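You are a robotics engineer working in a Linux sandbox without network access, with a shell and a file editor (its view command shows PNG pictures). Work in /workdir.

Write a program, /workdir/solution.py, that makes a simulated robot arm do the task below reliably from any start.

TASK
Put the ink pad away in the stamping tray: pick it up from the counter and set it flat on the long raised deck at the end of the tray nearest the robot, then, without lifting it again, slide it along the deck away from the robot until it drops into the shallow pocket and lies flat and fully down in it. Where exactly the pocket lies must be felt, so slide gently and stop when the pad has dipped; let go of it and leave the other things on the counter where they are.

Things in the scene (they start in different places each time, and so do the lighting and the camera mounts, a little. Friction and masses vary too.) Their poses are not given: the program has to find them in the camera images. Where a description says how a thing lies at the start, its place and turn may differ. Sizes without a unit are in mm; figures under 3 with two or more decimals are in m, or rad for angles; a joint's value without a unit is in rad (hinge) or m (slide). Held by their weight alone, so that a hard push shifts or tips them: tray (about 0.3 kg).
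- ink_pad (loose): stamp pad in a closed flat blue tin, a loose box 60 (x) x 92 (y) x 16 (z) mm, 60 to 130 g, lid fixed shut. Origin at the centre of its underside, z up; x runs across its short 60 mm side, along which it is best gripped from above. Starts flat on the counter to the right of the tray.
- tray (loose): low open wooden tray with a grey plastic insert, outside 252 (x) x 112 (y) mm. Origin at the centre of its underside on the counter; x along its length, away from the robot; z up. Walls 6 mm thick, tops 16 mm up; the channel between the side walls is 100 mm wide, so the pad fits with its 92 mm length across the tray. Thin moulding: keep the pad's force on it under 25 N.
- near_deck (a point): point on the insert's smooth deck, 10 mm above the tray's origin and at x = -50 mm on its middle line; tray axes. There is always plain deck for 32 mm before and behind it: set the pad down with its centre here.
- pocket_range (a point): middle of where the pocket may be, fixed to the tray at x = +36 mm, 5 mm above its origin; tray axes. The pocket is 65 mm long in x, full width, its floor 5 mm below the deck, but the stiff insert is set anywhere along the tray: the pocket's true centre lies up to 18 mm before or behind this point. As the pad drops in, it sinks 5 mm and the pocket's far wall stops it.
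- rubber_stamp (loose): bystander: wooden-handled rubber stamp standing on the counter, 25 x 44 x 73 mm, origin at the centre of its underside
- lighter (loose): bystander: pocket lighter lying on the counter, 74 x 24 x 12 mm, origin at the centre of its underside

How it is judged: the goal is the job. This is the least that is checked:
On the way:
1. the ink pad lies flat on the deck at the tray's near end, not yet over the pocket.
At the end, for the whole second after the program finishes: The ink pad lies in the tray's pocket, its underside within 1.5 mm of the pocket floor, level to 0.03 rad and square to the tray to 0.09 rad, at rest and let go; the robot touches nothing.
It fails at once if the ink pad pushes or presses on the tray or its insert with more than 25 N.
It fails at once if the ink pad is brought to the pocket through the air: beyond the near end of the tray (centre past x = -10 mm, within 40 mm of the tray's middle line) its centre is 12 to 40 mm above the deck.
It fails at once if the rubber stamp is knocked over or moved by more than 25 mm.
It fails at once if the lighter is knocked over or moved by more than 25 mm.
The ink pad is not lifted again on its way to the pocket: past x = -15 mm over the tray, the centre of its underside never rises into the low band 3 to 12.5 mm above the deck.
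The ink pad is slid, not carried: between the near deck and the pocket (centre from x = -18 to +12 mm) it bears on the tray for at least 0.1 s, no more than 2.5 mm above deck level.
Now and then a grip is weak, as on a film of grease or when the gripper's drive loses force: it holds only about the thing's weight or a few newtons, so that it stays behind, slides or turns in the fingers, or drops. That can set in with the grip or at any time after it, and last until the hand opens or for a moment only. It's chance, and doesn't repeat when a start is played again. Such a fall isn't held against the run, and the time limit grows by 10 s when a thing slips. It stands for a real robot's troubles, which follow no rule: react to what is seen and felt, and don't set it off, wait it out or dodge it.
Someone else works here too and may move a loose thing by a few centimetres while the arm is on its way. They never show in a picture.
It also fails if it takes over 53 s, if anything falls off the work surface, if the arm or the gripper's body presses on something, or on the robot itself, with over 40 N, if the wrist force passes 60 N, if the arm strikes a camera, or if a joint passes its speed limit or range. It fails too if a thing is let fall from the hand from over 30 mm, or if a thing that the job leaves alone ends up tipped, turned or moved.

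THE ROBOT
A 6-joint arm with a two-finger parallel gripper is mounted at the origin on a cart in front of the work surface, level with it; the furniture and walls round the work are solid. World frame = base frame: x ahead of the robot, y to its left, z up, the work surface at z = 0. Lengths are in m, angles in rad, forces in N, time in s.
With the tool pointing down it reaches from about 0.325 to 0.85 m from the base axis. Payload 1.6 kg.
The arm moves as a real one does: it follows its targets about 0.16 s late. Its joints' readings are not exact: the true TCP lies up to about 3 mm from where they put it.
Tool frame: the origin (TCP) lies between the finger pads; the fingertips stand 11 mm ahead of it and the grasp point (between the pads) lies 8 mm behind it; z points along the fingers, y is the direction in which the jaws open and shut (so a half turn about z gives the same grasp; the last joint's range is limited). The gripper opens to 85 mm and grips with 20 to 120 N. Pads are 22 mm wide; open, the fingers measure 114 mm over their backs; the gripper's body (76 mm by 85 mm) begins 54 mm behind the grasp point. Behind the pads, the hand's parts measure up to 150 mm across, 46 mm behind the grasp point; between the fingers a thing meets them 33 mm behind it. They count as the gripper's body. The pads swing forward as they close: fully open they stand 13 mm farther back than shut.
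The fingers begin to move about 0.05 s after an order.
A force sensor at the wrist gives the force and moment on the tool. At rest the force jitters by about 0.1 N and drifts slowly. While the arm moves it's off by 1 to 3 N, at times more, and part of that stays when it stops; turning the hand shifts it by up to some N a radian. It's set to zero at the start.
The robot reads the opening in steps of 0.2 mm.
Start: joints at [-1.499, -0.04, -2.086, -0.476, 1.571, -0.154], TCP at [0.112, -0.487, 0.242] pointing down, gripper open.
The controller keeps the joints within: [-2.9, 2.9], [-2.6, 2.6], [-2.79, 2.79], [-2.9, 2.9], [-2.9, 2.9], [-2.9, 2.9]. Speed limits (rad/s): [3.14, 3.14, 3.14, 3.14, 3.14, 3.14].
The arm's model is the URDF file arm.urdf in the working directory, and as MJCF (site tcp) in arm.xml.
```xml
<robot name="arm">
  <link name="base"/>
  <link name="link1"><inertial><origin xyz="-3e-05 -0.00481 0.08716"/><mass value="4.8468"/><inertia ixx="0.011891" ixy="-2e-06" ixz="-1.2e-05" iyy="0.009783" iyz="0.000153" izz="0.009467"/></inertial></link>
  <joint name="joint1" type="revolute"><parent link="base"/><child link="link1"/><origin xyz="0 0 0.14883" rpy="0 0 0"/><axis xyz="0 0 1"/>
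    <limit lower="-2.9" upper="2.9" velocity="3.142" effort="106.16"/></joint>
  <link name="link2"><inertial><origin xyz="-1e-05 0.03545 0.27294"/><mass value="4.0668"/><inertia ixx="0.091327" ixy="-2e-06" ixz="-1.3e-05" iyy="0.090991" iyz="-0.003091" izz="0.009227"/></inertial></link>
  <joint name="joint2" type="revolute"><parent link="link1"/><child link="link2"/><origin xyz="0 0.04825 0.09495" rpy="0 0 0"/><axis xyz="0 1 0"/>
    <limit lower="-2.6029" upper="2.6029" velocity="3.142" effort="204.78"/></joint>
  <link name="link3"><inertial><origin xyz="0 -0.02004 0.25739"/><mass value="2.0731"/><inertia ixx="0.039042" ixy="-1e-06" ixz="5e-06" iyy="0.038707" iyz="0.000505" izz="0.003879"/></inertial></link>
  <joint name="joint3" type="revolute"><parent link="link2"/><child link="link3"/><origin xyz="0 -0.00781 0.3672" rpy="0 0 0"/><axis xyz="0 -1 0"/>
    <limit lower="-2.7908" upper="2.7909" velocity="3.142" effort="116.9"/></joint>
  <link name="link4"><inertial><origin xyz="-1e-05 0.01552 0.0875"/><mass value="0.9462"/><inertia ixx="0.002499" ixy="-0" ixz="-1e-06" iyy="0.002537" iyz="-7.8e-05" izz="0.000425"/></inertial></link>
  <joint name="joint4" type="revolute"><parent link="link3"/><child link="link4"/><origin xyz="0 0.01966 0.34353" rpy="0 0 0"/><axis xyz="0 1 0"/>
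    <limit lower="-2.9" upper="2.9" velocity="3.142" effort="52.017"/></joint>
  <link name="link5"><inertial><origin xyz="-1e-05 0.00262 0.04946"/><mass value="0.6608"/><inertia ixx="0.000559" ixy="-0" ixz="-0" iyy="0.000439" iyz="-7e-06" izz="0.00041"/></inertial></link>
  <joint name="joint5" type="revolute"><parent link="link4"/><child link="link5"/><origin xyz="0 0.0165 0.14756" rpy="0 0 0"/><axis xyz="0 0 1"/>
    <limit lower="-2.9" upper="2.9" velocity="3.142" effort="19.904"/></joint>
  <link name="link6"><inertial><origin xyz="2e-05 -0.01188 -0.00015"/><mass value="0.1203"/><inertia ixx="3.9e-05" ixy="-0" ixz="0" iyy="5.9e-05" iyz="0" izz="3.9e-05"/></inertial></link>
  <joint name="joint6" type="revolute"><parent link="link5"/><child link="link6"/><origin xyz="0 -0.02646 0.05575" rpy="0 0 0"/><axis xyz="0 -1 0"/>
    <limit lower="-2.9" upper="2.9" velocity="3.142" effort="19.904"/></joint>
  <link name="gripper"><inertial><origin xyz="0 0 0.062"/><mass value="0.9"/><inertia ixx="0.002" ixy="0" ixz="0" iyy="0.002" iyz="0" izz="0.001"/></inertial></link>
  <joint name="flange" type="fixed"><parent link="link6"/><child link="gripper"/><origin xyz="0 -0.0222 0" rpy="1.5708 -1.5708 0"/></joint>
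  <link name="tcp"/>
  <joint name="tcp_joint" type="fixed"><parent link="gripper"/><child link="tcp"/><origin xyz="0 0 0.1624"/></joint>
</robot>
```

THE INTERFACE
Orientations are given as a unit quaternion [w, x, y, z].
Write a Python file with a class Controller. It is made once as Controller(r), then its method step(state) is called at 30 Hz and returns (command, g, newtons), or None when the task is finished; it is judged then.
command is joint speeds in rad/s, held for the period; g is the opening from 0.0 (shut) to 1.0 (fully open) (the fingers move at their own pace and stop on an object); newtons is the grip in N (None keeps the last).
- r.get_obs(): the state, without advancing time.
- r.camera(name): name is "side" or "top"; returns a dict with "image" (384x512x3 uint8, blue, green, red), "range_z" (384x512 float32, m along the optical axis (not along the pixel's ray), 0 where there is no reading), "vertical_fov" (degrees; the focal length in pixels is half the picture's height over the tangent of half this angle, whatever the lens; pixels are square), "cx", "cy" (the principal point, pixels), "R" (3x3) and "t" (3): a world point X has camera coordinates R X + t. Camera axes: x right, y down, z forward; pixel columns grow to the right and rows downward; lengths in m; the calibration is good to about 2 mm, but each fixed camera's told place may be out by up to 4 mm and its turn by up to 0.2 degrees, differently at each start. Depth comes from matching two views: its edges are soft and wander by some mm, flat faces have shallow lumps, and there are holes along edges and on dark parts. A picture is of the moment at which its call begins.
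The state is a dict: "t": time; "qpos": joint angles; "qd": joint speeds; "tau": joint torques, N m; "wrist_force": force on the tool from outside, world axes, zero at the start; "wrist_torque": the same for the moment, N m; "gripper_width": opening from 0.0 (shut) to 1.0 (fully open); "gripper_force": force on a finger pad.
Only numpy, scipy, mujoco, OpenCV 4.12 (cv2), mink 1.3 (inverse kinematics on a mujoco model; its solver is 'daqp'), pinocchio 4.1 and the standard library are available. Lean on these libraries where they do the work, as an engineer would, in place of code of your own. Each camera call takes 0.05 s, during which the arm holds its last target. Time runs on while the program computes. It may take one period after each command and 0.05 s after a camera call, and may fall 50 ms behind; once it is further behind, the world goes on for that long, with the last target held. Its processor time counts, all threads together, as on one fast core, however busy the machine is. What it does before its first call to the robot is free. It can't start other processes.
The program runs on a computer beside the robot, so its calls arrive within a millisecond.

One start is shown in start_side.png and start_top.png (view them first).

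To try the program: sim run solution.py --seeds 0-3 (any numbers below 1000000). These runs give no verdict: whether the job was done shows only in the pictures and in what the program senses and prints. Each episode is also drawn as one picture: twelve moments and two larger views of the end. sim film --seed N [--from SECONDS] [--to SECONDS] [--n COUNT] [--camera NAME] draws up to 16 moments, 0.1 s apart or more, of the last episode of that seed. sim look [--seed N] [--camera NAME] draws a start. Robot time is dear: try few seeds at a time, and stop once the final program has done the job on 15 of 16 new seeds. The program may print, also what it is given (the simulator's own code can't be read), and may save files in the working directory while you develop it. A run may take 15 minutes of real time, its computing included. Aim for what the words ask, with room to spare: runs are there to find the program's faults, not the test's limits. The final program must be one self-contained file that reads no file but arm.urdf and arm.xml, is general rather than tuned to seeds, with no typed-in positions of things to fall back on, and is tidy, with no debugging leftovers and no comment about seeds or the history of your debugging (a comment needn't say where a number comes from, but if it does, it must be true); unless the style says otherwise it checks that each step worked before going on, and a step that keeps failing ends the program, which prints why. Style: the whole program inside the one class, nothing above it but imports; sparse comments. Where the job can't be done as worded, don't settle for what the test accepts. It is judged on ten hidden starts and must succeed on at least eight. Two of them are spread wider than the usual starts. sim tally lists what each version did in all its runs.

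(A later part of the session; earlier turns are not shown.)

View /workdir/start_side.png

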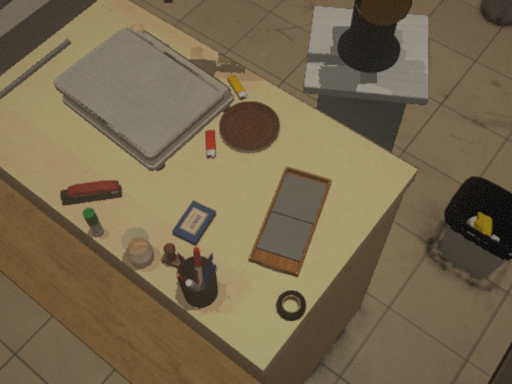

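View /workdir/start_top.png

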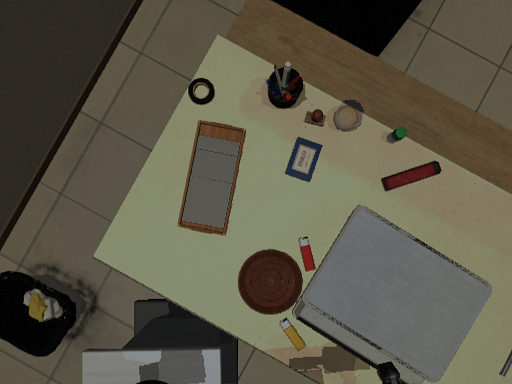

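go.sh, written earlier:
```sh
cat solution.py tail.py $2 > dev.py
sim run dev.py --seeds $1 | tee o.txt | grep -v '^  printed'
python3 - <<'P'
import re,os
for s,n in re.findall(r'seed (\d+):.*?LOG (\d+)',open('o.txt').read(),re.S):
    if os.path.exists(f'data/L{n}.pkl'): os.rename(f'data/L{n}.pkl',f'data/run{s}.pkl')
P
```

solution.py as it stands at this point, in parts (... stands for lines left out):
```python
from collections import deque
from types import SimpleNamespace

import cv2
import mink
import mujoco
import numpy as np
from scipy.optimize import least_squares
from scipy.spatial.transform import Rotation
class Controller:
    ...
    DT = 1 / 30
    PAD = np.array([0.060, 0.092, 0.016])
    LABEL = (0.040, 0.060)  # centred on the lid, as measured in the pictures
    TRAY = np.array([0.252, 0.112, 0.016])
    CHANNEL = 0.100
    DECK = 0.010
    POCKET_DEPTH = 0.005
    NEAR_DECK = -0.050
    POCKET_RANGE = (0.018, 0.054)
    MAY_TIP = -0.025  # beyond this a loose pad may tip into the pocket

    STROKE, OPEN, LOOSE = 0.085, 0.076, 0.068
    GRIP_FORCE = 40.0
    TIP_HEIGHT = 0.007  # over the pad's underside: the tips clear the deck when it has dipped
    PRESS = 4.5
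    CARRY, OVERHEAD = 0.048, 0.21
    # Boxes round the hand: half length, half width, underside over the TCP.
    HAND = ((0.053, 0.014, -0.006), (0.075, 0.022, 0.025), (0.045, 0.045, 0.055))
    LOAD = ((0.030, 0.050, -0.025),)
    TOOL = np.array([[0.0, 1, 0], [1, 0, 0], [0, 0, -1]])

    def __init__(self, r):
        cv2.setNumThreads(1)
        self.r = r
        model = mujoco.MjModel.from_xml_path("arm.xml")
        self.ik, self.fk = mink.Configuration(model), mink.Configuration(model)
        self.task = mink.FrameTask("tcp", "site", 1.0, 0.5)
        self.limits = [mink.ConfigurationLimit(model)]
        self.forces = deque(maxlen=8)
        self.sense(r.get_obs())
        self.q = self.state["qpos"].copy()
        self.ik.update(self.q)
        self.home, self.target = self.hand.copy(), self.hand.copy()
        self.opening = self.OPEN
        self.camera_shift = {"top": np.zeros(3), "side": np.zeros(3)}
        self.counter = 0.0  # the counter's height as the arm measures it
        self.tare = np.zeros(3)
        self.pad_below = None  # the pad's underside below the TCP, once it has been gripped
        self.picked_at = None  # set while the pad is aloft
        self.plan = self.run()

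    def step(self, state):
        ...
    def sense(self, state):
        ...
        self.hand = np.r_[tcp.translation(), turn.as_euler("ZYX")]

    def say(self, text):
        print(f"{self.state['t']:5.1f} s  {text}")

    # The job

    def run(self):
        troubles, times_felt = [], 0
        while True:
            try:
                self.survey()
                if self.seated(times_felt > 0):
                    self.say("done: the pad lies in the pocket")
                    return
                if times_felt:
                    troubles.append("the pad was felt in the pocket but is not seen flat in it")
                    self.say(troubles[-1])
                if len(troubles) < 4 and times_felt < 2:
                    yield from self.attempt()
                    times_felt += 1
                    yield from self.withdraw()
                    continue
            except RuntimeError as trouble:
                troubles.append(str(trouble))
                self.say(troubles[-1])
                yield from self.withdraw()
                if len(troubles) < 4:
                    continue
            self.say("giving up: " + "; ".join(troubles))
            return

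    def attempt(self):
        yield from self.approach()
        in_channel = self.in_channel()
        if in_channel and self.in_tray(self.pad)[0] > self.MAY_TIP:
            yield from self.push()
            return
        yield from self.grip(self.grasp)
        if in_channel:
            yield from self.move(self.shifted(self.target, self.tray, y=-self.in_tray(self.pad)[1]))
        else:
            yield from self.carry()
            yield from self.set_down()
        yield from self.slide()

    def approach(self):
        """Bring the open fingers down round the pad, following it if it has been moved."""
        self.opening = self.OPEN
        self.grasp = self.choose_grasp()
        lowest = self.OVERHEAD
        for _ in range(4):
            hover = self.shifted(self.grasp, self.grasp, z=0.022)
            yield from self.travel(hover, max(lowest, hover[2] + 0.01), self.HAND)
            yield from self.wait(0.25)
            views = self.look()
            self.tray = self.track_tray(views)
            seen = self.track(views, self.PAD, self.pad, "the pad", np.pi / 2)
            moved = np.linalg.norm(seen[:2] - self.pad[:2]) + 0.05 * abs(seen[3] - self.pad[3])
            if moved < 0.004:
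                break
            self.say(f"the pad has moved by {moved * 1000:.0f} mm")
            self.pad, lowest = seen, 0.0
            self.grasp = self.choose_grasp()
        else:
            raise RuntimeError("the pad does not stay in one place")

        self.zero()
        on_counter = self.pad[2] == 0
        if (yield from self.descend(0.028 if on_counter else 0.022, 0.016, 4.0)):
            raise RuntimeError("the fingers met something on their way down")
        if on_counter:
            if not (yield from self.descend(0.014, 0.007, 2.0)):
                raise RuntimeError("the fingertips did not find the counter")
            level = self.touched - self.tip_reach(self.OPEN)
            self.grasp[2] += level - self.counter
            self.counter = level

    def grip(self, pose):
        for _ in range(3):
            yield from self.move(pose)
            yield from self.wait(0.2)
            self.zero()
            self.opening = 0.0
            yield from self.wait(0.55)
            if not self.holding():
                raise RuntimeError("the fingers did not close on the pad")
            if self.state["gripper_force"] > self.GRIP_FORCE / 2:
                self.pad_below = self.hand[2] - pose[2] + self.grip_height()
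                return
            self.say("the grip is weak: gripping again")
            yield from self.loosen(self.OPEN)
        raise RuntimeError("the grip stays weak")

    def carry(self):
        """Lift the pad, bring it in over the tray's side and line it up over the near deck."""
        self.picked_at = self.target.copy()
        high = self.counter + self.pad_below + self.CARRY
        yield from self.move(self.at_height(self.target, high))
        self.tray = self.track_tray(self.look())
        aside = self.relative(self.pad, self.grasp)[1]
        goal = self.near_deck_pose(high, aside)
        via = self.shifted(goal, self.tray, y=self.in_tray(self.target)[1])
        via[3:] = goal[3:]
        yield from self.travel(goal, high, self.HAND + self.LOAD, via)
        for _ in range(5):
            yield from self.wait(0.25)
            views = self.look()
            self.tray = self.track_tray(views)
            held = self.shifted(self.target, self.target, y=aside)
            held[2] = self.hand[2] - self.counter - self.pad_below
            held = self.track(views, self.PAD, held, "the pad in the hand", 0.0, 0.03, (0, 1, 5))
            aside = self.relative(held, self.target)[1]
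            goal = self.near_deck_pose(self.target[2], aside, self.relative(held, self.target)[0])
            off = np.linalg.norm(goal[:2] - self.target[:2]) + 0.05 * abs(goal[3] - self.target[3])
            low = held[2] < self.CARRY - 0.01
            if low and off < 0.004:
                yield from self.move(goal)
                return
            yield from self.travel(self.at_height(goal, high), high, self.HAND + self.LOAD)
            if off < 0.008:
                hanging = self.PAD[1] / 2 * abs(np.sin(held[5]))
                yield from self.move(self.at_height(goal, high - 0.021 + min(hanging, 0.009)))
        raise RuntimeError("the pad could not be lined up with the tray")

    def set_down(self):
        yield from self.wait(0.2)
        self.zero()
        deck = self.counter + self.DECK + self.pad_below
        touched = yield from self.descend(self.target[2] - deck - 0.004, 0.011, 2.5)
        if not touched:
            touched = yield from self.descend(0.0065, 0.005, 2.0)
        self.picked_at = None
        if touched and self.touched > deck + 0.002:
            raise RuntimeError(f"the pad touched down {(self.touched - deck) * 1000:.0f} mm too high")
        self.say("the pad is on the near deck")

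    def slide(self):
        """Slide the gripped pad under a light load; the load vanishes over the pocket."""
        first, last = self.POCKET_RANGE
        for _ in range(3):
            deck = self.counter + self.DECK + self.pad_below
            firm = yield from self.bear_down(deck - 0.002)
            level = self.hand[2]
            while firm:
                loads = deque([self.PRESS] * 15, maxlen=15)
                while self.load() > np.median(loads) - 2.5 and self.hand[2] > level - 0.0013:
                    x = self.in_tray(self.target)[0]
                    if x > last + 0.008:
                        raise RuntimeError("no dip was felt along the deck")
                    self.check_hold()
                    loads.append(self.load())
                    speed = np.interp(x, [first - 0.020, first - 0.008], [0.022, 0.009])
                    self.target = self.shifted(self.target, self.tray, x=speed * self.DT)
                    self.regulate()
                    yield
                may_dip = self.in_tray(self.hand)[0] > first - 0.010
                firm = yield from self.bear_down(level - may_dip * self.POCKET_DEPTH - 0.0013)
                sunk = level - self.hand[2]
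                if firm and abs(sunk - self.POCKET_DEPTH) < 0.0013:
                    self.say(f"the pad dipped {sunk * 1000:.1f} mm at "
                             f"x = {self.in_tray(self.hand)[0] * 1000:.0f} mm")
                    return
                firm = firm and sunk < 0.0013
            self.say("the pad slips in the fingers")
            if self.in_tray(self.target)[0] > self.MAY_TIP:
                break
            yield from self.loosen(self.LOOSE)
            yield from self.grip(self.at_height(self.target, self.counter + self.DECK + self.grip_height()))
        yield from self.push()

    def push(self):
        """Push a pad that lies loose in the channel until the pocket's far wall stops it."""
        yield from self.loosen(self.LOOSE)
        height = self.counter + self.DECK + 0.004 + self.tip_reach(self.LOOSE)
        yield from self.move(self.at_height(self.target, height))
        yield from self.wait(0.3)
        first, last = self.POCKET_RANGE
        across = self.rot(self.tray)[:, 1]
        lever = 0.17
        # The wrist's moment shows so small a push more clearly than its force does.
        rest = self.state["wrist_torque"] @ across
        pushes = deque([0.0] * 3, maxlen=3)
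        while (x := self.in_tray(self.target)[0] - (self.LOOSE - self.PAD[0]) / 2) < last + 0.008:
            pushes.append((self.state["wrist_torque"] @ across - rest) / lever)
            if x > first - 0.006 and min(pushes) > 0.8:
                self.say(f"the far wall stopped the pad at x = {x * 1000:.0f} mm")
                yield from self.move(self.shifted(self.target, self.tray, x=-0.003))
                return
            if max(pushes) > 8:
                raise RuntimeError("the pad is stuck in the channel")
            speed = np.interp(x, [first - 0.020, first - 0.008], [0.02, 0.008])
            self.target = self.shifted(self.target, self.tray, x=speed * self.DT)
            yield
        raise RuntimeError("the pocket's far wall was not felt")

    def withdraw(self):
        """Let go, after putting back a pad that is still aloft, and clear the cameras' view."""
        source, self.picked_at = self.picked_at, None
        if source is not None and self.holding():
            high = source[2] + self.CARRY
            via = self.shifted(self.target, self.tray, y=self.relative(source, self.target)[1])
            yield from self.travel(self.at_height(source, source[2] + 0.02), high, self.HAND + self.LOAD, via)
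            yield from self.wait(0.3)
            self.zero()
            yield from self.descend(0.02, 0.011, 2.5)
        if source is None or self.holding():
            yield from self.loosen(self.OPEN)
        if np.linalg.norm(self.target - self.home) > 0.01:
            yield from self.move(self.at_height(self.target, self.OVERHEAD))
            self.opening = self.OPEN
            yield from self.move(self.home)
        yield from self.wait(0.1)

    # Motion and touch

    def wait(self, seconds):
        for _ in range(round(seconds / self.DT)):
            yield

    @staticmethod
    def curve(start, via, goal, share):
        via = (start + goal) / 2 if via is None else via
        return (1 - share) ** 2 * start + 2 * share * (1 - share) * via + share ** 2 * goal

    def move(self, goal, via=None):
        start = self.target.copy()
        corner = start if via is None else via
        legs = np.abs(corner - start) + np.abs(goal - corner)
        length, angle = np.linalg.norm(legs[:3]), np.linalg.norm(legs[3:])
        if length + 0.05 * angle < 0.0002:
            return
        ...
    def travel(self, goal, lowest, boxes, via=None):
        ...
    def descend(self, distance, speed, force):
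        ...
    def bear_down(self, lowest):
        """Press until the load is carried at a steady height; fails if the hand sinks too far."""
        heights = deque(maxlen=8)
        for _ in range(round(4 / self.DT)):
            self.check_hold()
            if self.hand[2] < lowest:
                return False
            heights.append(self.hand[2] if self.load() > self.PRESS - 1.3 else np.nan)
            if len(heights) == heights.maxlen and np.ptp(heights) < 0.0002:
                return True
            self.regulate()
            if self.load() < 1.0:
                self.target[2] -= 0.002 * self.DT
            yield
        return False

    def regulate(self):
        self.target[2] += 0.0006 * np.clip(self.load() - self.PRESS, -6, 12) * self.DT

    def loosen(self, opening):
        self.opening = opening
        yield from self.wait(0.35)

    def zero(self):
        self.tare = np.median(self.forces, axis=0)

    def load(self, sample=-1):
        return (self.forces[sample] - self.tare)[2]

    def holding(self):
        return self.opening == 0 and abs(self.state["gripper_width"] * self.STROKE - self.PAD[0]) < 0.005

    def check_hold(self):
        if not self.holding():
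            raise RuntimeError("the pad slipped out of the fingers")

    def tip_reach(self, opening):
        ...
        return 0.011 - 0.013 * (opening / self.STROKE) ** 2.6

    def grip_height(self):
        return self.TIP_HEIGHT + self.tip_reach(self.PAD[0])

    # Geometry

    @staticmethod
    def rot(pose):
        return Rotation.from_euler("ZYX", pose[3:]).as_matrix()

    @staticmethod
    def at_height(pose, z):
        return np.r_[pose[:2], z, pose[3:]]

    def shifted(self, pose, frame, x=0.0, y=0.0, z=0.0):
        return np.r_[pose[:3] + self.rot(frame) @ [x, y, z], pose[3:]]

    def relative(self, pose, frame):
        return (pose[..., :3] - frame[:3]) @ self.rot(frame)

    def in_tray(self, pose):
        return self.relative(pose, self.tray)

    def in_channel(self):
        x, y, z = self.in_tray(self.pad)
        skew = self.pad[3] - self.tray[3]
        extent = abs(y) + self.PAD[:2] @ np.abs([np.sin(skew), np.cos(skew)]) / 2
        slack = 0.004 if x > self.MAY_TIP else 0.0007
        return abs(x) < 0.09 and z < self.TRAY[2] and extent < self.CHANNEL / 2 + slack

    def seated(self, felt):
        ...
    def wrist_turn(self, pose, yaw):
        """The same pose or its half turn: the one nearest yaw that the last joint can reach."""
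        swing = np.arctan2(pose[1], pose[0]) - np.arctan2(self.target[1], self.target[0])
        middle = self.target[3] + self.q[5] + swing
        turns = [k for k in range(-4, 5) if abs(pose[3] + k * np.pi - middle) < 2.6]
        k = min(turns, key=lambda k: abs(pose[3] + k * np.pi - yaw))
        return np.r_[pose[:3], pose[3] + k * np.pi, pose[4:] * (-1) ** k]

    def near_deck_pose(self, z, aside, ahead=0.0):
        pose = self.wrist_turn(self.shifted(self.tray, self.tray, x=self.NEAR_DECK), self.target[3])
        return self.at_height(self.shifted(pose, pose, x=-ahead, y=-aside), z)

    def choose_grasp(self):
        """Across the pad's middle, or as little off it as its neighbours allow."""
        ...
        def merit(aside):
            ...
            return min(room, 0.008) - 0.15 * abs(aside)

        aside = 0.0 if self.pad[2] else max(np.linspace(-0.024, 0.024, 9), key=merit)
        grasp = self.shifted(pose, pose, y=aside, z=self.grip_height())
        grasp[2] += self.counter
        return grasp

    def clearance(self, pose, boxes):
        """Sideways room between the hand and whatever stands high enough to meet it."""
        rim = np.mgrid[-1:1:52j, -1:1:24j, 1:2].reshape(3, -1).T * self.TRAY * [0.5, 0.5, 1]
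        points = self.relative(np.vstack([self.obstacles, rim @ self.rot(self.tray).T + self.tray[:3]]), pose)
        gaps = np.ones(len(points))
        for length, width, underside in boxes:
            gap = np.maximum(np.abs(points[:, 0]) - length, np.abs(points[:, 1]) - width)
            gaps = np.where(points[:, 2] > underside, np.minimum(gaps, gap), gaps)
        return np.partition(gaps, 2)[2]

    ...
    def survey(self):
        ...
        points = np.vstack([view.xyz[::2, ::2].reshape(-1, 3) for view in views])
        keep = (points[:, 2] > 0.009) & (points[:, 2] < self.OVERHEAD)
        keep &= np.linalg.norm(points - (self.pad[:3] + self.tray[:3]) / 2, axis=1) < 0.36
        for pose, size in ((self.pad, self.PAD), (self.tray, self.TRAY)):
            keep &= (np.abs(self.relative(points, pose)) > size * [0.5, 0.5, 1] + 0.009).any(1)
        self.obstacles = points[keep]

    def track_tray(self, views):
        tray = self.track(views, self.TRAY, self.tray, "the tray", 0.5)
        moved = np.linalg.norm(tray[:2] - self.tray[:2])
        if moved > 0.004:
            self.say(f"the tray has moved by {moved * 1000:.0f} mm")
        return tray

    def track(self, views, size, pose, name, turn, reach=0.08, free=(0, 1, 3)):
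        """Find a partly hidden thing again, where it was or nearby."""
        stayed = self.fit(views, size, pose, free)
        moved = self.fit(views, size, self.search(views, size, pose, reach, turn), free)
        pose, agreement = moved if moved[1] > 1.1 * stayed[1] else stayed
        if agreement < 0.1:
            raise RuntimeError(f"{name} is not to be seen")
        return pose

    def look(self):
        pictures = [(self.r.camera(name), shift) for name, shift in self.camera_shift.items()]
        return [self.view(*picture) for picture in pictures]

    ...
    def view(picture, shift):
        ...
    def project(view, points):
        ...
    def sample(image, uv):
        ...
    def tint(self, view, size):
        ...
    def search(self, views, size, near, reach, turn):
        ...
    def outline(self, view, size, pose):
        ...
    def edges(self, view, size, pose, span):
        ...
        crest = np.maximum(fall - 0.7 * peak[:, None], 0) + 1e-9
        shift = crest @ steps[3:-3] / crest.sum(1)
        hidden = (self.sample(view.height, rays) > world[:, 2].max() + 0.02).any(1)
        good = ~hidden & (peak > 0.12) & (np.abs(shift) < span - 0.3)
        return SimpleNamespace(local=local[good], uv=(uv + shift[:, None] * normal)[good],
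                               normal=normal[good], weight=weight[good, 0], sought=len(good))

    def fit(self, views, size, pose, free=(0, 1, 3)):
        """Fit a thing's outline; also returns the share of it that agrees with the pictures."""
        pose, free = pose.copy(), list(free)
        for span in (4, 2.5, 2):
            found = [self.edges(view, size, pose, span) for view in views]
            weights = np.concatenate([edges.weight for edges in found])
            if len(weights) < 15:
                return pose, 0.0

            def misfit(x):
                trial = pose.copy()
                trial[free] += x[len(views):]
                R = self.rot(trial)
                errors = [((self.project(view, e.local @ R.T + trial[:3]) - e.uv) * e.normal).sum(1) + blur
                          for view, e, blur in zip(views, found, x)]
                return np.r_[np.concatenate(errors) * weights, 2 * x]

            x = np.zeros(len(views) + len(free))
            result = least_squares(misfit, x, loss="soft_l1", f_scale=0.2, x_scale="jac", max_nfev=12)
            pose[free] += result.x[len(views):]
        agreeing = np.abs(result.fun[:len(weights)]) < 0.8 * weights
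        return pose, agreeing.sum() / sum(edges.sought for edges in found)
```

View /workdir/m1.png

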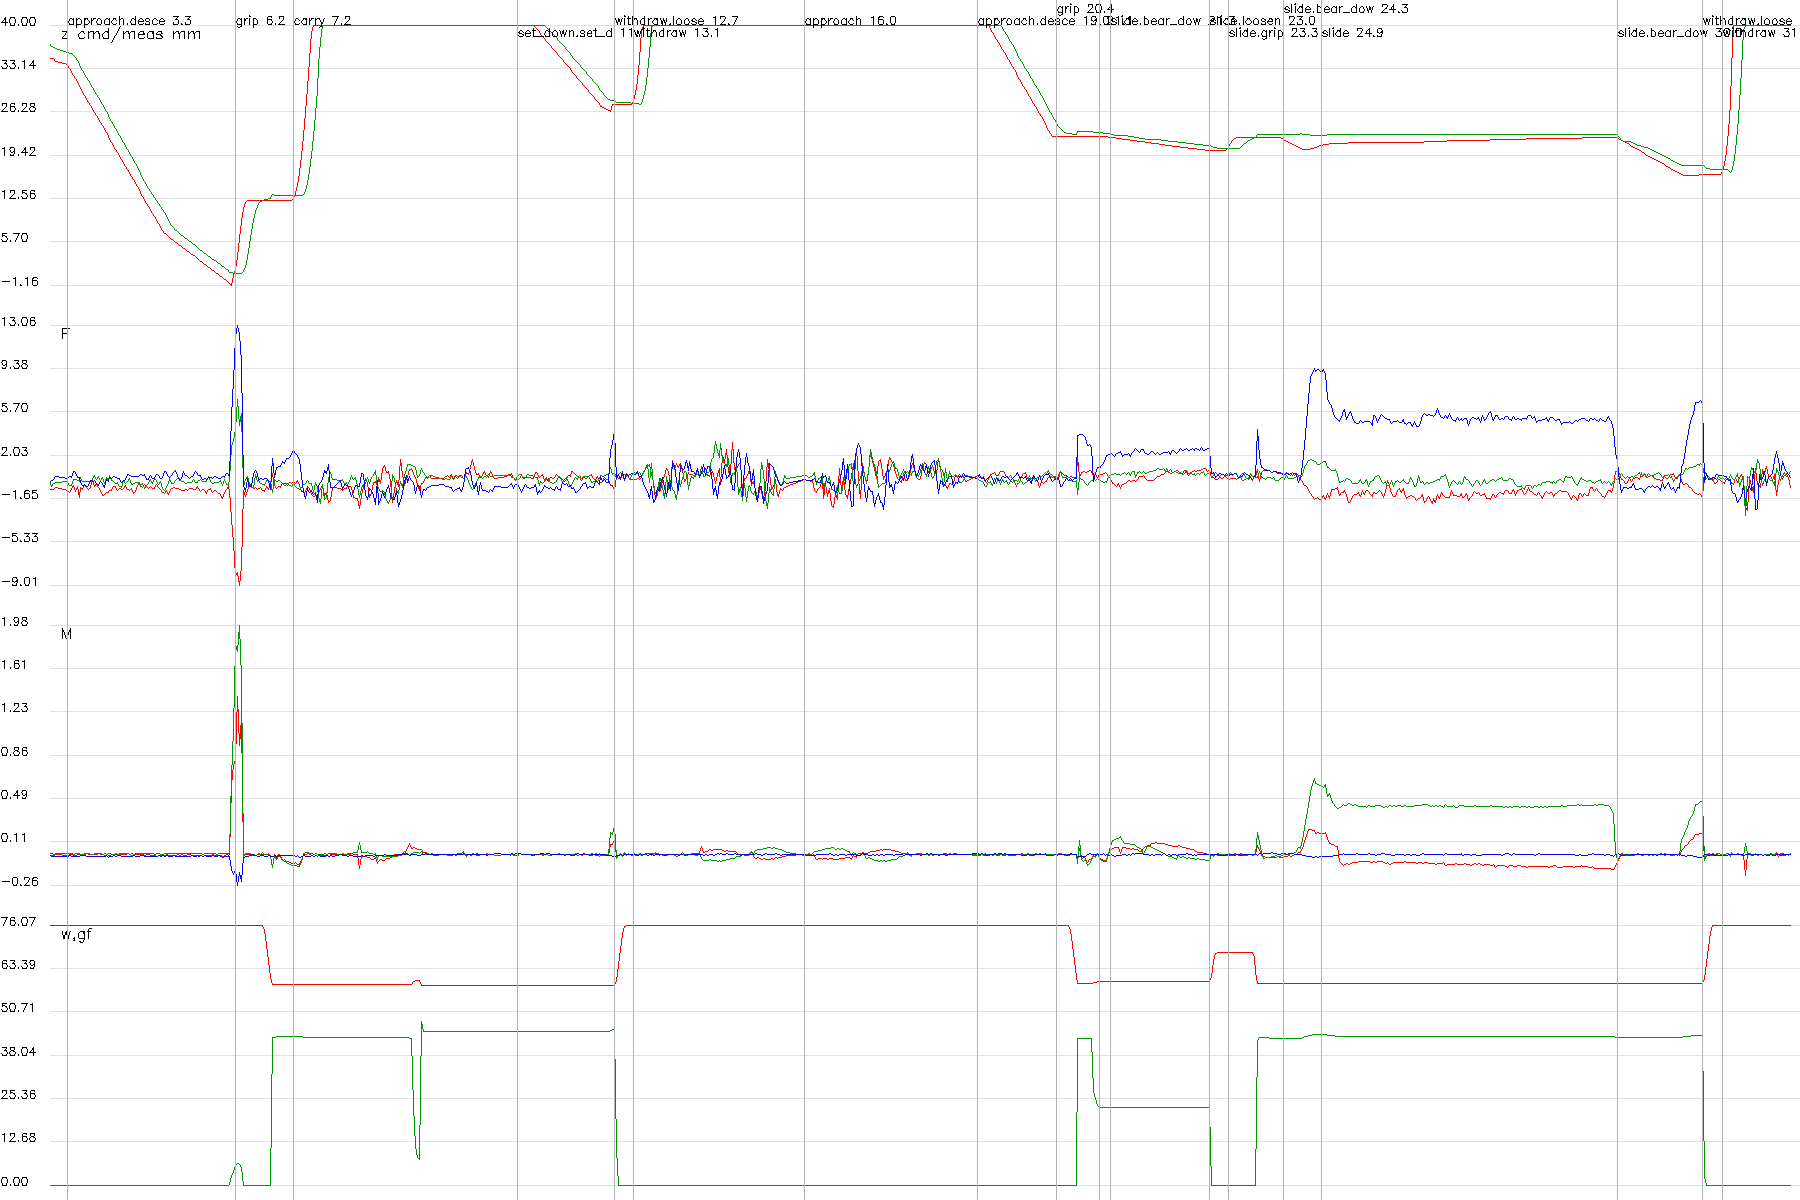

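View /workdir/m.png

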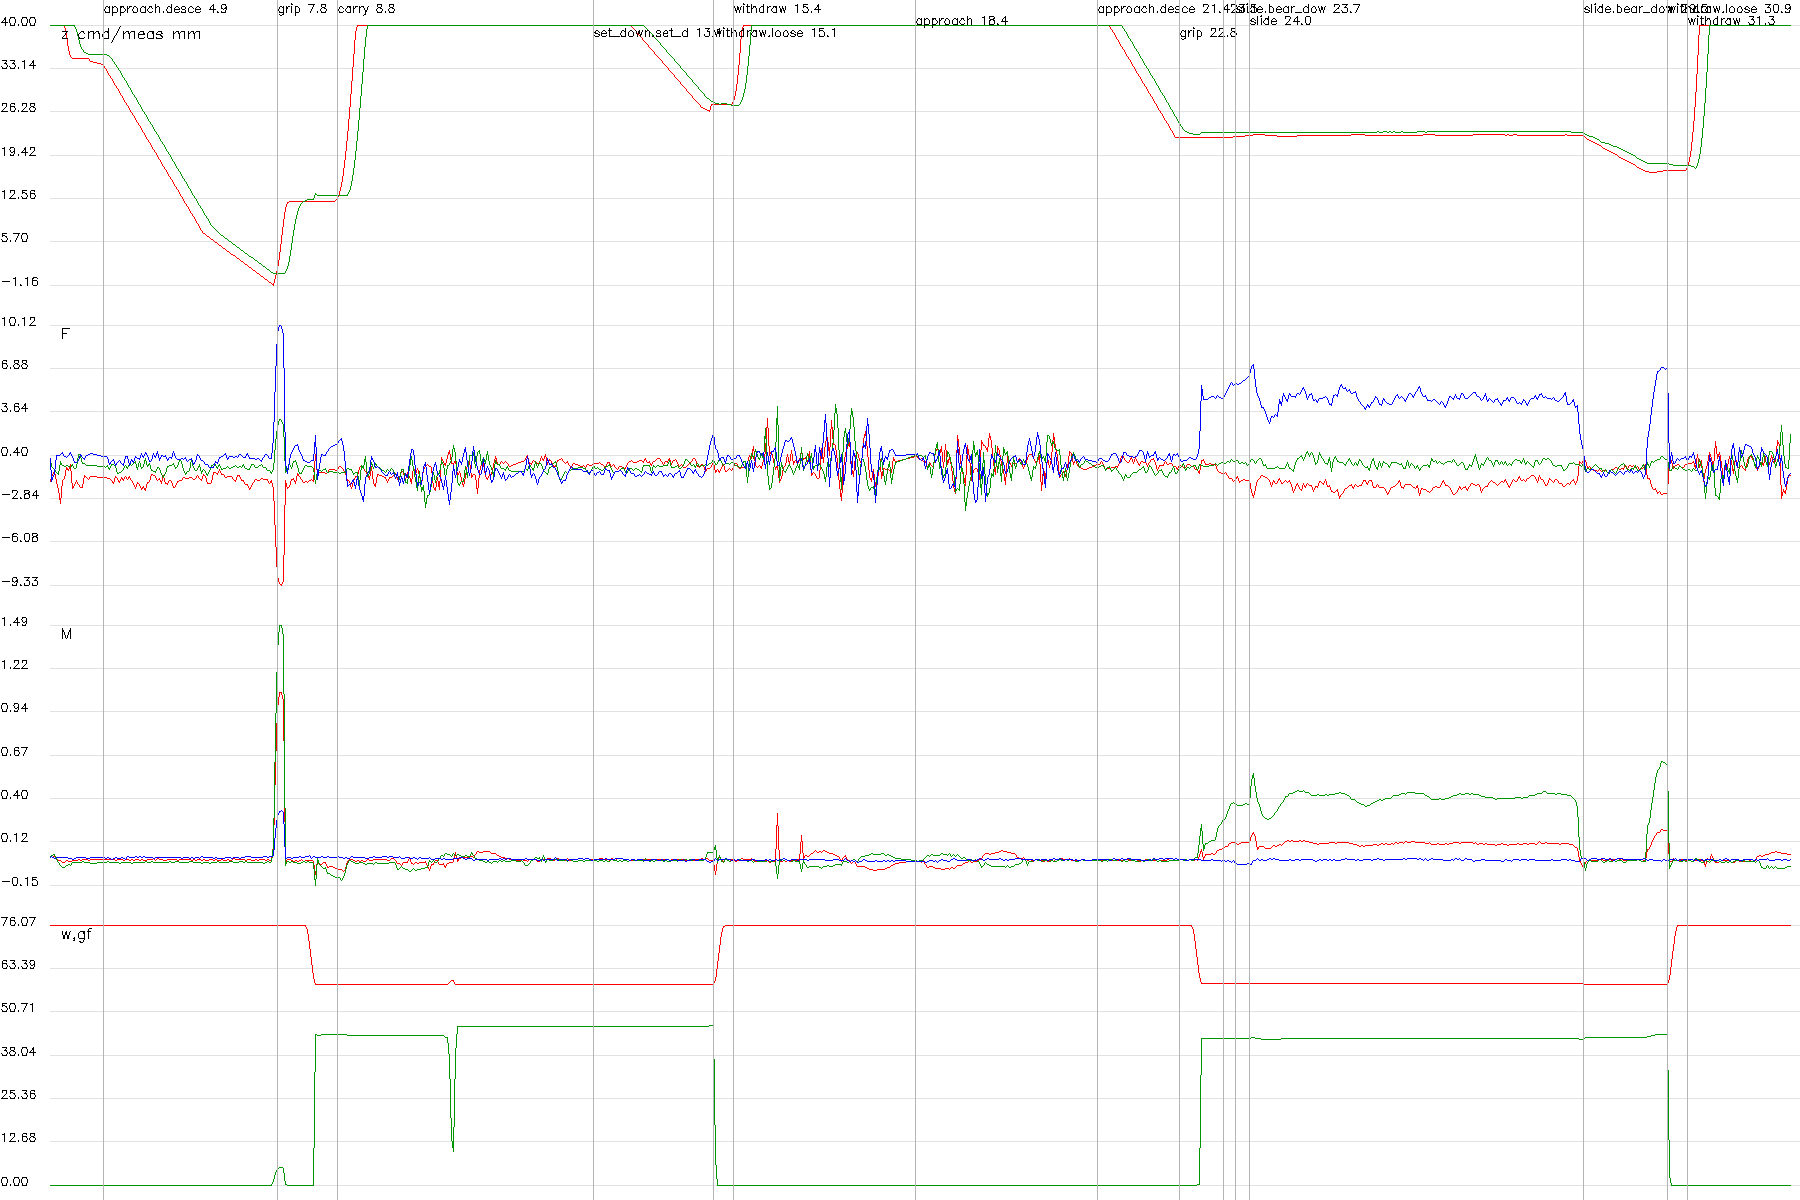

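```bash
cd /workdir; python3 - <<'E'
s=open('solution.py').read()
a=s.index("    # The job");b=s.index("    # Motion and touch")
s=s[:a]+'''    # The job

    def run(self):
        troubles, felt = [], 0
        while len(troubles) < 5:
            try:
                self.survey()
                if self.seated(felt > 0):
                    self.say("done: the pad lies in the pocket")
                    return
                if felt > 1:
                    troubles.append("the pad is felt to be in the pocket but not seen flat in it")
                    break
                yield from self.attempt()
                felt += 1
            except RuntimeError as trouble:
                troubles.append(str(trouble))
                self.say(trouble)
            yield from self.withdraw()
        self.say("giving up: " + "; ".join(troubles))

    def attempt(self):
        yield from self.approach()
        if not self.in_channel():
            yield from self.grip(self.grasp)
            yield from self.carry()
            yield from self.set_down()
            yield from self.slide()
        elif self.in_tray(self.pad)[0] < self.MAY_TIP:
            yield from self.grip_on_deck()
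            yield from self.slide()
        else:
            yield from self.push()

    def approach(self):
        """Bring the open fingers down round the pad, following it if it has been moved."""
        lowest = self.OVERHEAD
        for _ in range(4):
            self.grasp, self.opening = self.choose_grasp()
            hover = self.shifted(self.grasp, self.grasp, z=0.022)
            yield from self.travel(hover, max(lowest, hover[2] + 0.01), self.hand_boxes(self.opening))
            yield from self.wait(0.25)
            views = self.look()
            self.track_tray(views)
            seen = self.track(views, self.PAD, self.pad, "the pad", np.pi / 2)
            moved = self.apart(seen, self.pad)
            if moved < 0.004:
                break
            self.say("the pad has been moved")
            self.pad, lowest = seen, 0.0
        else:
            raise RuntimeError("the pad does not stay in one place")

        self.zero()
        first_time = self.pad_below is None
        distance, speed = (0.028, 0.016) if first_time else (0.022, 0.012)
        if (yield from self.descend(distance, speed, 4.0)):
            raise RuntimeError("the fingers met something on their way down")
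        if first_time:
            if not (yield from self.descend(0.016, 0.007, 2.0)):
                raise RuntimeError("the fingertips did not find the counter")
            self.counter = self.touched - self.tip_reach(self.opening)
            self.grasp[2] = self.counter + self.grip_height()

    def grip(self, pose):
        for _ in range(3):
            yield from self.move(pose)
            yield from self.wait(0.2)
            self.zero()
            self.opening = 0.0
            yield from self.wait(0.55)
            if not self.holding():
                raise RuntimeError("the fingers did not close on the pad")
            if not self.weak():
                self.pad_below = self.hand[2] - pose[2] + self.grip_height()
                return
            self.say("the grip is weak: gripping again")
            yield from self.loosen(self.LOOSE)
        raise RuntimeError("the grip stays weak")

    def grip_on_deck(self):
        """Take the pad afresh where it lies on the deck, and centre it in the channel."""
        yield from self.grip(self.at_height(self.target, self.counter + self.DECK + self.grip_height()))
        self.sight_pad(self.DECK, self.DECK_FREEDOM)
        if not self.in_channel():
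            raise RuntimeError("the pad does not lie between the tray's walls")
        yield from self.move(self.shifted(self.target, self.tray, y=-self.in_tray(self.pad)[1]))

    def carry(self):
        """Lift the pad, bring it in over the tray's side and line it up over the near deck."""
        self.picked_at = self.target.copy()
        self.offset = self.relative(self.pad, self.grasp) * [0, 1, 0]
        boxes = self.hand_boxes(self.PAD[0]) + [self.LOAD]
        high = self.counter + self.pad_below + self.CARRY
        yield from self.move(self.at_height(self.target, high))
        self.track_tray(self.look())
        goal = self.near_deck_pose(high)
        via = self.shifted(goal, self.tray, y=self.in_tray(self.target)[1])
        yield from self.travel(goal, high, boxes, via)
        for _ in range(5):
            yield from self.wait(0.25)
            self.check_hold()
            self.sight_pad(self.hand[2] - self.counter - self.pad_below, self.HELD_FREEDOM)
            goal = self.near_deck_pose(self.target[2])
            off = self.apart(goal, self.target)
            if self.target[2] < high - 0.005 and off < 0.004:
                yield from self.move(goal)
                return
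            yield from self.travel(self.at_height(goal, high), high, boxes)
            if off < 0.012:
                droop = self.PAD[1] / 2 * abs(np.sin(self.pad[5]))
                yield from self.move(self.at_height(goal, high - 0.021 + min(droop, 0.012)))
        raise RuntimeError("the pad could not be lined up with the tray")

    def set_down(self):
        yield from self.wait(0.2)
        self.zero()
        deck = self.counter + self.DECK + self.pad_below
        touched = yield from self.descend(self.target[2] - deck - 0.004, 0.011, 2.5)
        if not touched:
            touched = yield from self.descend(0.0065, 0.005, 2.0)
        self.picked_at = None
        if not touched or self.touched > deck + 0.0018:
            self.say("the pad has shifted in the fingers: letting it settle")
            yield from self.loosen(self.OPEN)
            self.sight_pad(self.DECK, self.DECK_FREEDOM)
            if not self.in_channel():
                raise RuntimeError("the pad does not lie between the tray's walls")
            yield from self.grip_on_deck()
        self.say("the pad is on the near deck")

    def slide(self):
        for _ in range(3):
            if (yield from self.feel_for_dip()):
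                return
            self.say("the pad slips in the fingers")
            if self.along() > self.MAY_TIP:
                break
            yield from self.loosen(self.LOOSE)
            yield from self.grip_on_deck()
        yield from self.push()

    def feel_for_dip(self):
        """Slide under a light load, which vanishes over the pocket. False if the grip gives way."""
        first, last = self.POCKET_RANGE
        firm = yield from self.bear_down(self.counter + self.DECK + self.pad_below - 0.002)
        level = self.hand[2]
        while firm:
            loads = deque([self.PRESS] * 15, maxlen=15)
            while self.load() > np.median(loads) - 2.5 and self.hand[2] > level - self.GIVE:
                if self.along() > last + 0.006:
                    raise RuntimeError("no dip was felt along the deck")
                self.check_hold()
                loads.append(self.load())
                self.advance()
                self.regulate()
                yield
            depth = self.POCKET_DEPTH if self.along() > first - 0.010 else 0.0
            firm = yield from self.bear_down(level - depth - self.GIVE)
            sunk = level - self.hand[2]
            if firm and abs(sunk - self.POCKET_DEPTH) < self.GIVE:
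                self.say(f"the pad dipped {sunk * 1000:.1f} mm at x = {self.along() * 1000:.0f} mm")
                return True
            firm = firm and sunk < self.GIVE
        return False

    def push(self):
        """Push a pad that lies loose in the channel until the pocket's far wall stops it."""
        yield from self.loosen(self.LOOSE)
        height = self.counter + self.DECK + 0.004 + self.tip_reach(self.LOOSE)
        yield from self.move(self.at_height(self.target, height))
        yield from self.wait(0.4)
        first, last = self.POCKET_RANGE
        # The wrist's moment shows so small a push more clearly than its force does.
        axis = self.rot(self.tray)[:, 1] / self.WRIST_LEVER
        rest = self.state["wrist_torque"] @ axis
        pushes = deque([0.0] * 3, maxlen=3)
        while (x := self.along() - (self.LOOSE - self.PAD[0]) / 2) < last + 0.008:
            pushes.append(self.state["wrist_torque"] @ axis - rest)
            if x > first - 0.006 and min(pushes) > 0.8:
                self.say(f"the far wall stopped the pad at x = {x * 1000:.0f} mm")
                yield from self.move(self.shifted(self.target, self.tray, x=-0.003))
                return
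            if max(pushes) > 8:
                raise RuntimeError("the pad is stuck in the channel")
            self.advance()
            yield
        raise RuntimeError("the pocket's far wall was not felt")

    def withdraw(self):
        """Let go, after putting back a pad that is still aloft, and clear the cameras' view."""
        source, self.picked_at = self.picked_at, None
        if source is not None:
            yield from self.wait(0.4)
            if self.width() > 0.005:
                across = self.in_tray(source)[1] - self.in_tray(self.target)[1]
                yield from self.travel(self.at_height(source, source[2] + 0.02), source[2] + self.CARRY,
                                       self.hand_boxes(self.PAD[0]) + [self.LOAD],
                                       self.shifted(self.target, self.tray, y=across))
                yield from self.wait(0.3)
                self.zero()
                yield from self.descend(0.02, 0.011, 2.5)
        if 0.005 < self.width() < self.OPEN - 0.002:
            yield from self.loosen(self.OPEN)
        if self.apart(self.target, self.home) > 0.01:
            yield from self.move(self.at_height(self.target, self.OVERHEAD))
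            self.opening = self.OPEN
            yield from self.move(self.home)
        yield from self.wait(0.1)

'''+s[b:]
def rep(a,b):
    global s
    assert s.count(a)==1,a
    s=s.replace(a,b)
rep('''        for _ in range(round(4 / self.DT)):
            self.check_hold()
            if self.hand[2] < lowest:
''','''        for tick in range(round(4 / self.DT)):
            self.check_hold()
            if self.hand[2] < lowest or (tick * self.DT > 0.5 and self.weak()):
''')
rep('''    def regulate(self):''','''    def advance(self):
        """One period's way along the tray, slowly where the pocket may be."""
        speed = np.interp(self.along() - self.POCKET_RANGE[0], [-0.020, -0.008], [0.022, 0.009])
        self.target = self.shifted(self.target, self.tray, x=speed * self.DT)

    def regulate(self):''')
rep('''    def holding(self):
        return self.opening == 0 and abs(self.state["gripper_width"] * self.STROKE - self.PAD[0]) < 0.005
''','''    def width(self):
        return self.state["gripper_width"] * self.STROKE

    def holding(self):
        return abs(self.width() - self.PAD[0]) < 0.005

    def weak(self):
        return self.state["gripper_force"] < 0.7 * self.GRIP_FORCE
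''')
rep('''    def shifted(self, pose''','''    @staticmethod
    def apart(a, b):
        """About how far the pad's ends would be displaced between two poses, in plan."""
        return np.linalg.norm(a[:2] - b[:2]) + 0.05 * abs((a[3] - b[3] + np.pi / 2) % np.pi - np.pi / 2)

    def shifted(self, pose''')
rep('''    def in_channel(self):''','''    def along(self):
        """Where along the tray the middle of the jaws is."""
        return self.in_tray(self.shifted(self.target, self.target, x=self.offset[0]))[0]

    def in_channel(self):''')
a=s.index("    def near_deck_pose");b=s.index("    def clearance")
s=s[:a]+'''    def near_deck_pose(self, z):
        pose = self.wrist_turn(self.shifted(self.tray, self.tray, x=self.NEAR_DECK), self.target[3])
        return self.at_height(self.shifted(pose, pose, *-self.offset), z)

    def choose_grasp(self):
        """Wide open and across the pad's middle, as far as its neighbours allow."""
        pose = self.pad.copy()
        if self.in_channel():
            pose[2:] = self.DECK, self.tray[3], 0, 0
        pose = self.wrist_turn(pose, self.wrist_turn(self.tray, self.target[3])[3])

        def merit(choice):
            aside, opening = choice
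            room = self.clearance(self.shifted(pose, pose, y=aside), self.hand_boxes(opening))
            return min(room, 0.008) - 0.2 * abs(aside) + 0.15 * opening

        choices = product(np.linspace(-0.024, 0.024, 9), (self.STROKE, self.OPEN))
        aside, opening = max(choices, key=merit) if self.pad[2] == 0 else (0.0, self.STROKE)
        grasp = self.shifted(pose, pose, y=aside, z=self.grip_height())
        grasp[2] += self.counter
        return grasp, opening

    def hand_boxes(self, opening):
        return [(opening / 2 + 0.015, 0.014, -0.006), self.KNUCKLES, self.BODY]

'''+s[b:]
a=s.index("    def track_tray");b=s.index("    def track(")
s=s[:a]+'''    def track_tray(self, views):
        tray = self.track(views, self.TRAY, self.tray, "the tray", 0.5)
        if self.apart(tray, self.tray) > 0.004:
            self.say("the tray has been moved")
        self.tray = tray

    def sight_pad(self, z, free):
        """See the pad between the fingers and the tray in the same pictures, so errors cancel."""
        views = self.look()
        self.track_tray(views)
        expected = self.at_height(self.shifted(self.target, self.target, *self.offset), z)
        self.pad = self.track(views, self.PAD, expected, "the pad", 0.0, 0.03, free)
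        self.offset = self.relative(self.pad, self.target) * [1, 1, 0]

'''+s[b:]
rep("reach=0.08, free=(0, 1, 3)","reach=0.08, free=LYING")
rep("pose, free=(0, 1, 3)","pose, free=LYING")
s=s.replace("DECK_FREEDOM","LYING").replace("HELD_FREEDOM","HELD")
rep('''    HAND = ((0.053, 0.014, -0.006), (0.075, 0.022, 0.025), (0.045, 0.045, 0.055))
    LOAD = ((0.030, 0.050, -0.025),)
''','''    KNUCKLES, BODY, LOAD = (0.075, 0.022, 0.025), (0.045, 0.045, 0.055), (0.030, 0.050, -0.025)
    LYING, HELD = (0, 1, 3), (0, 1, 5)  # the parts of a pose that a fit may change
''')
rep("    PRESS = 4.5\n","    PRESS = 4.5\n    GIVE = 0.0013  # how far a felt height may stray\n    WRIST_LEVER = 0.17\n")
rep("from types","from itertools import product\nfrom types")
rep("        self.picked_at = None  # set","        self.offset = np.zeros(3)  # where the cameras see the held pad, in the hand's frame\n        self.picked_at = None  # set")
open('solution.py','w').write(s)
E
bash go.sh 4-9
```

```text
seed 4: ran (27.51 s, 0.53 s of it while the program computed)
  peaks (forces smoothed over 0.04 s; joint_speed as a share of its limit): {'wrist_N': 11.95, 'joint_speed': 0.58}
    LOG 229035
       survey tray [ 553.  -123.  -256.3] pad in tray [  50.9 -233.5    0. ] skew 0.477 tilt [0. 0.] False
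       3.2 the pad [ 0.5 -0.5  0. ] [4.1 0.  0. ] 0.38
       10.6 the pad [0.3 1.4 0. ] [  0.    0.  -16.8] 0.45
       11.7 the pad [-0.1 -0.5  0. ] [  0.   0. -38.] 0.43
     14.5 s  the pad is on the near deck
       counter -0.7 touch err -0.1
     22.6 s  the pad dipped 5.0 mm at x = 39 mm
       survey tray [ 553.4 -123.1 -256.2] pad in tray [39.2 -0.7  5.8] skew -0.001 tilt [14.3 -5.2] True
     25.8 s  done: the pad lies in the pocket
seed 5: ran (24.74 s, 0.56 s of it while the program computed)
  peaks (forces smoothed over 0.04 s; joint_speed as a share of its limit): {'wrist_N': 10.59, 'joint_speed': 0.54}
    LOG 229383
       survey tray [ 551.3 -142.2 -142.6] pad in tray [ -39.6 -153.7    0. ] skew 0.352 tilt [0. 0.] False
       3.2 the pad [-0.6 -0.3  0. ] [-7.2  0.   0. ] 0.45
       10.1 the pad [0.1 1.  0. ] [  0.    0.  -14.5] 0.41
       11.2 the pad [0.2 0.4 0. ] [  0.    0.  -25.7] 0.40
     14.1 s  the pad is on the near deck
       counter -0.7 touch err -0.1
     19.9 s  the pad dipped 5.0 mm at x = 19 mm
       survey tray [ 551.6 -142.2 -142.8] pad in tray [19.8  0.   7.1] skew -0.003 tilt [-9.6  1.7] True
     23.1 s  done: the pad lies in the pocket
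seed 6: ran (31.02 s, 0.63 s of it while the program computed)
  peaks (forces smoothed over 0.04 s; joint_speed as a share of its limit): {'wrist_N': 12.9, 'joint_speed': 0.73}
    LOG 257448
       survey tray [ 481.7 -130.8  -94. ] pad in tray [  69.6 -257.     0. ] skew -0.791 tilt [0. 0.] False
       3.2 the pad [-0.8 -0.7  0. ] [-3.8  0.   0. ] 0.42
      7.7 s  the grip is weak: gripping again
       11.6 the pad [-2.8  2.1  0. ] [ 0.   0.  11.8] 0.50
       12.8 the pad [0.4 1.  0. ] [ 0.   0.  16.1] 0.51
     15.7 s  the pad is on the near deck
       counter -0.6 touch err -0.2
     26.2 s  the pad dipped 4.9 mm at x = 52 mm
       survey tray [ 482.5 -130.9  -94.1] pad in tray [53.3  1.   7.3] skew -0.014 tilt [-15.8  -3.8] True
     29.3 s  done: the pad lies in the pocket
seed 7: ran (26.27 s, 0.55 s of it while the program computed)
  peaks (forces smoothed over 0.04 s; joint_speed as a share of its limit): {'wrist_N': 10.52, 'joint_speed': 0.52}
    LOG 251247
       survey tray [ 540.8 -197.5 -173.2] pad in tray [ -17.8 -180.7    0. ] skew 0.588 tilt [0. 0.] False
       3.1 the pad [ 0.  -0.4  0. ] [5.6 0.  0. ] 0.44
       10.2 the pad [-1.6 -0.6  0. ] [  0.    0.  -73.6] 0.30
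       11.2 the pad [ 0.5 -0.1  0. ] [  0.    0.  -71.5] 0.31
     14.3 s  the pad is on the near deck
       counter -0.7 touch err -0.0
     21.4 s  the pad dipped 5.0 mm at x = 28 mm
       survey tray [ 541.3 -197.6 -173.3] pad in tray [28.6 -1.1  5.9] skew 0.003 tilt [ -4.7 -16.6] True
     24.6 s  done: the pad lies in the pocket
seed 8: ran (28.86 s, 0.47 s of it while the program computed)
  peaks (forces smoothed over 0.04 s; joint_speed as a share of its limit): {'wrist_N': 10.35, 'joint_speed': 0.61}; upsets: ['ink_pad was moved 16 mm at 2.3 s']
    LOG 230887
       survey tray [ 550.9 -200.3  132.1] pad in tray [ -51.4 -147.4    0. ] skew -0.656 tilt [0. 0.] False
       3.1 the pad [ 1.1 15.4  0. ] [-9.4  0.   0. ] 0.55
      3.1 s  the pad has been moved
       4.3 the pad [-0.1 -0.1  0. ] [3.9 0.  0. ] 0.40
       11.1 the pad [ 2.6 -1.1  0. ] [ 0.   0.  13.2] 0.37
       12.2 the pad [-0.8 -0.2  0. ] [ 0.   0.  -7.5] 0.39
     15.0 s  the pad is on the near deck
       counter -0.6 touch err -0.1
     24.1 s  the pad dipped 5.0 mm at x = 48 mm
       survey tray [ 551.4 -200.2  132.3] pad in tray [48.9 -0.2  6.8] skew 0.006 tilt [-3.4 -5.7] True
     27.2 s  done: the pad lies in the pocket
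seed 9: ran (29.69 s, 0.61 s of it while the program computed)
  peaks (forces smoothed over 0.04 s; joint_speed as a share of its limit): {'wrist_N': 13.41, 'joint_speed': 0.5}; upsets: ['ink_pad was moved 22 mm at 2.5 s']
    LOG 226576
       survey tray [ 476.7 -114.7  127.8] pad in tray [ 152.2 -144.     0. ] skew -0.299 tilt [0. 0.] False
       3.4 the pad [-17.1 -13.9   0. ] [2.4 0.  0. ] 0.42
      3.4 s  the pad has been moved
       4.6 the pad [0.3 0.1 0. ] [-11.7   0.    0. ] 0.34
       11.8 the pad [-3.   2.1  0. ] [ 0.   0.  42.8] 0.40
       12.9 the pad [0.6 0.4 0. ] [ 0.   0.  32.4] 0.48
     16.0 s  the pad is on the near deck
       counter -0.6 touch err -0.2
     24.9 s  the pad dipped 5.0 mm at x = 43 mm
       survey tray [ 477.2 -114.6  127.7] pad in tray [44.2  1.4  6.3] skew -0.025 tilt [-22.6  13.3] True
     28.1 s  done: the pad lies in the pocket
seed 4 drawn, picture: /workdir/pics/film_23_4.png
seed 5 drawn, picture: /workdir/pics/film_23_5.png
seed 6 drawn, picture: /workdir/pics/film_23_6.png
seed 7 drawn, picture: /workdir/pics/film_23_7.png
seed 8 drawn, picture: /workdir/pics/film_23_8.png
seed 9 drawn, picture: /workdir/pics/film_23_9.png
6 run
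```

View /workdir/pics/film_23_9.png

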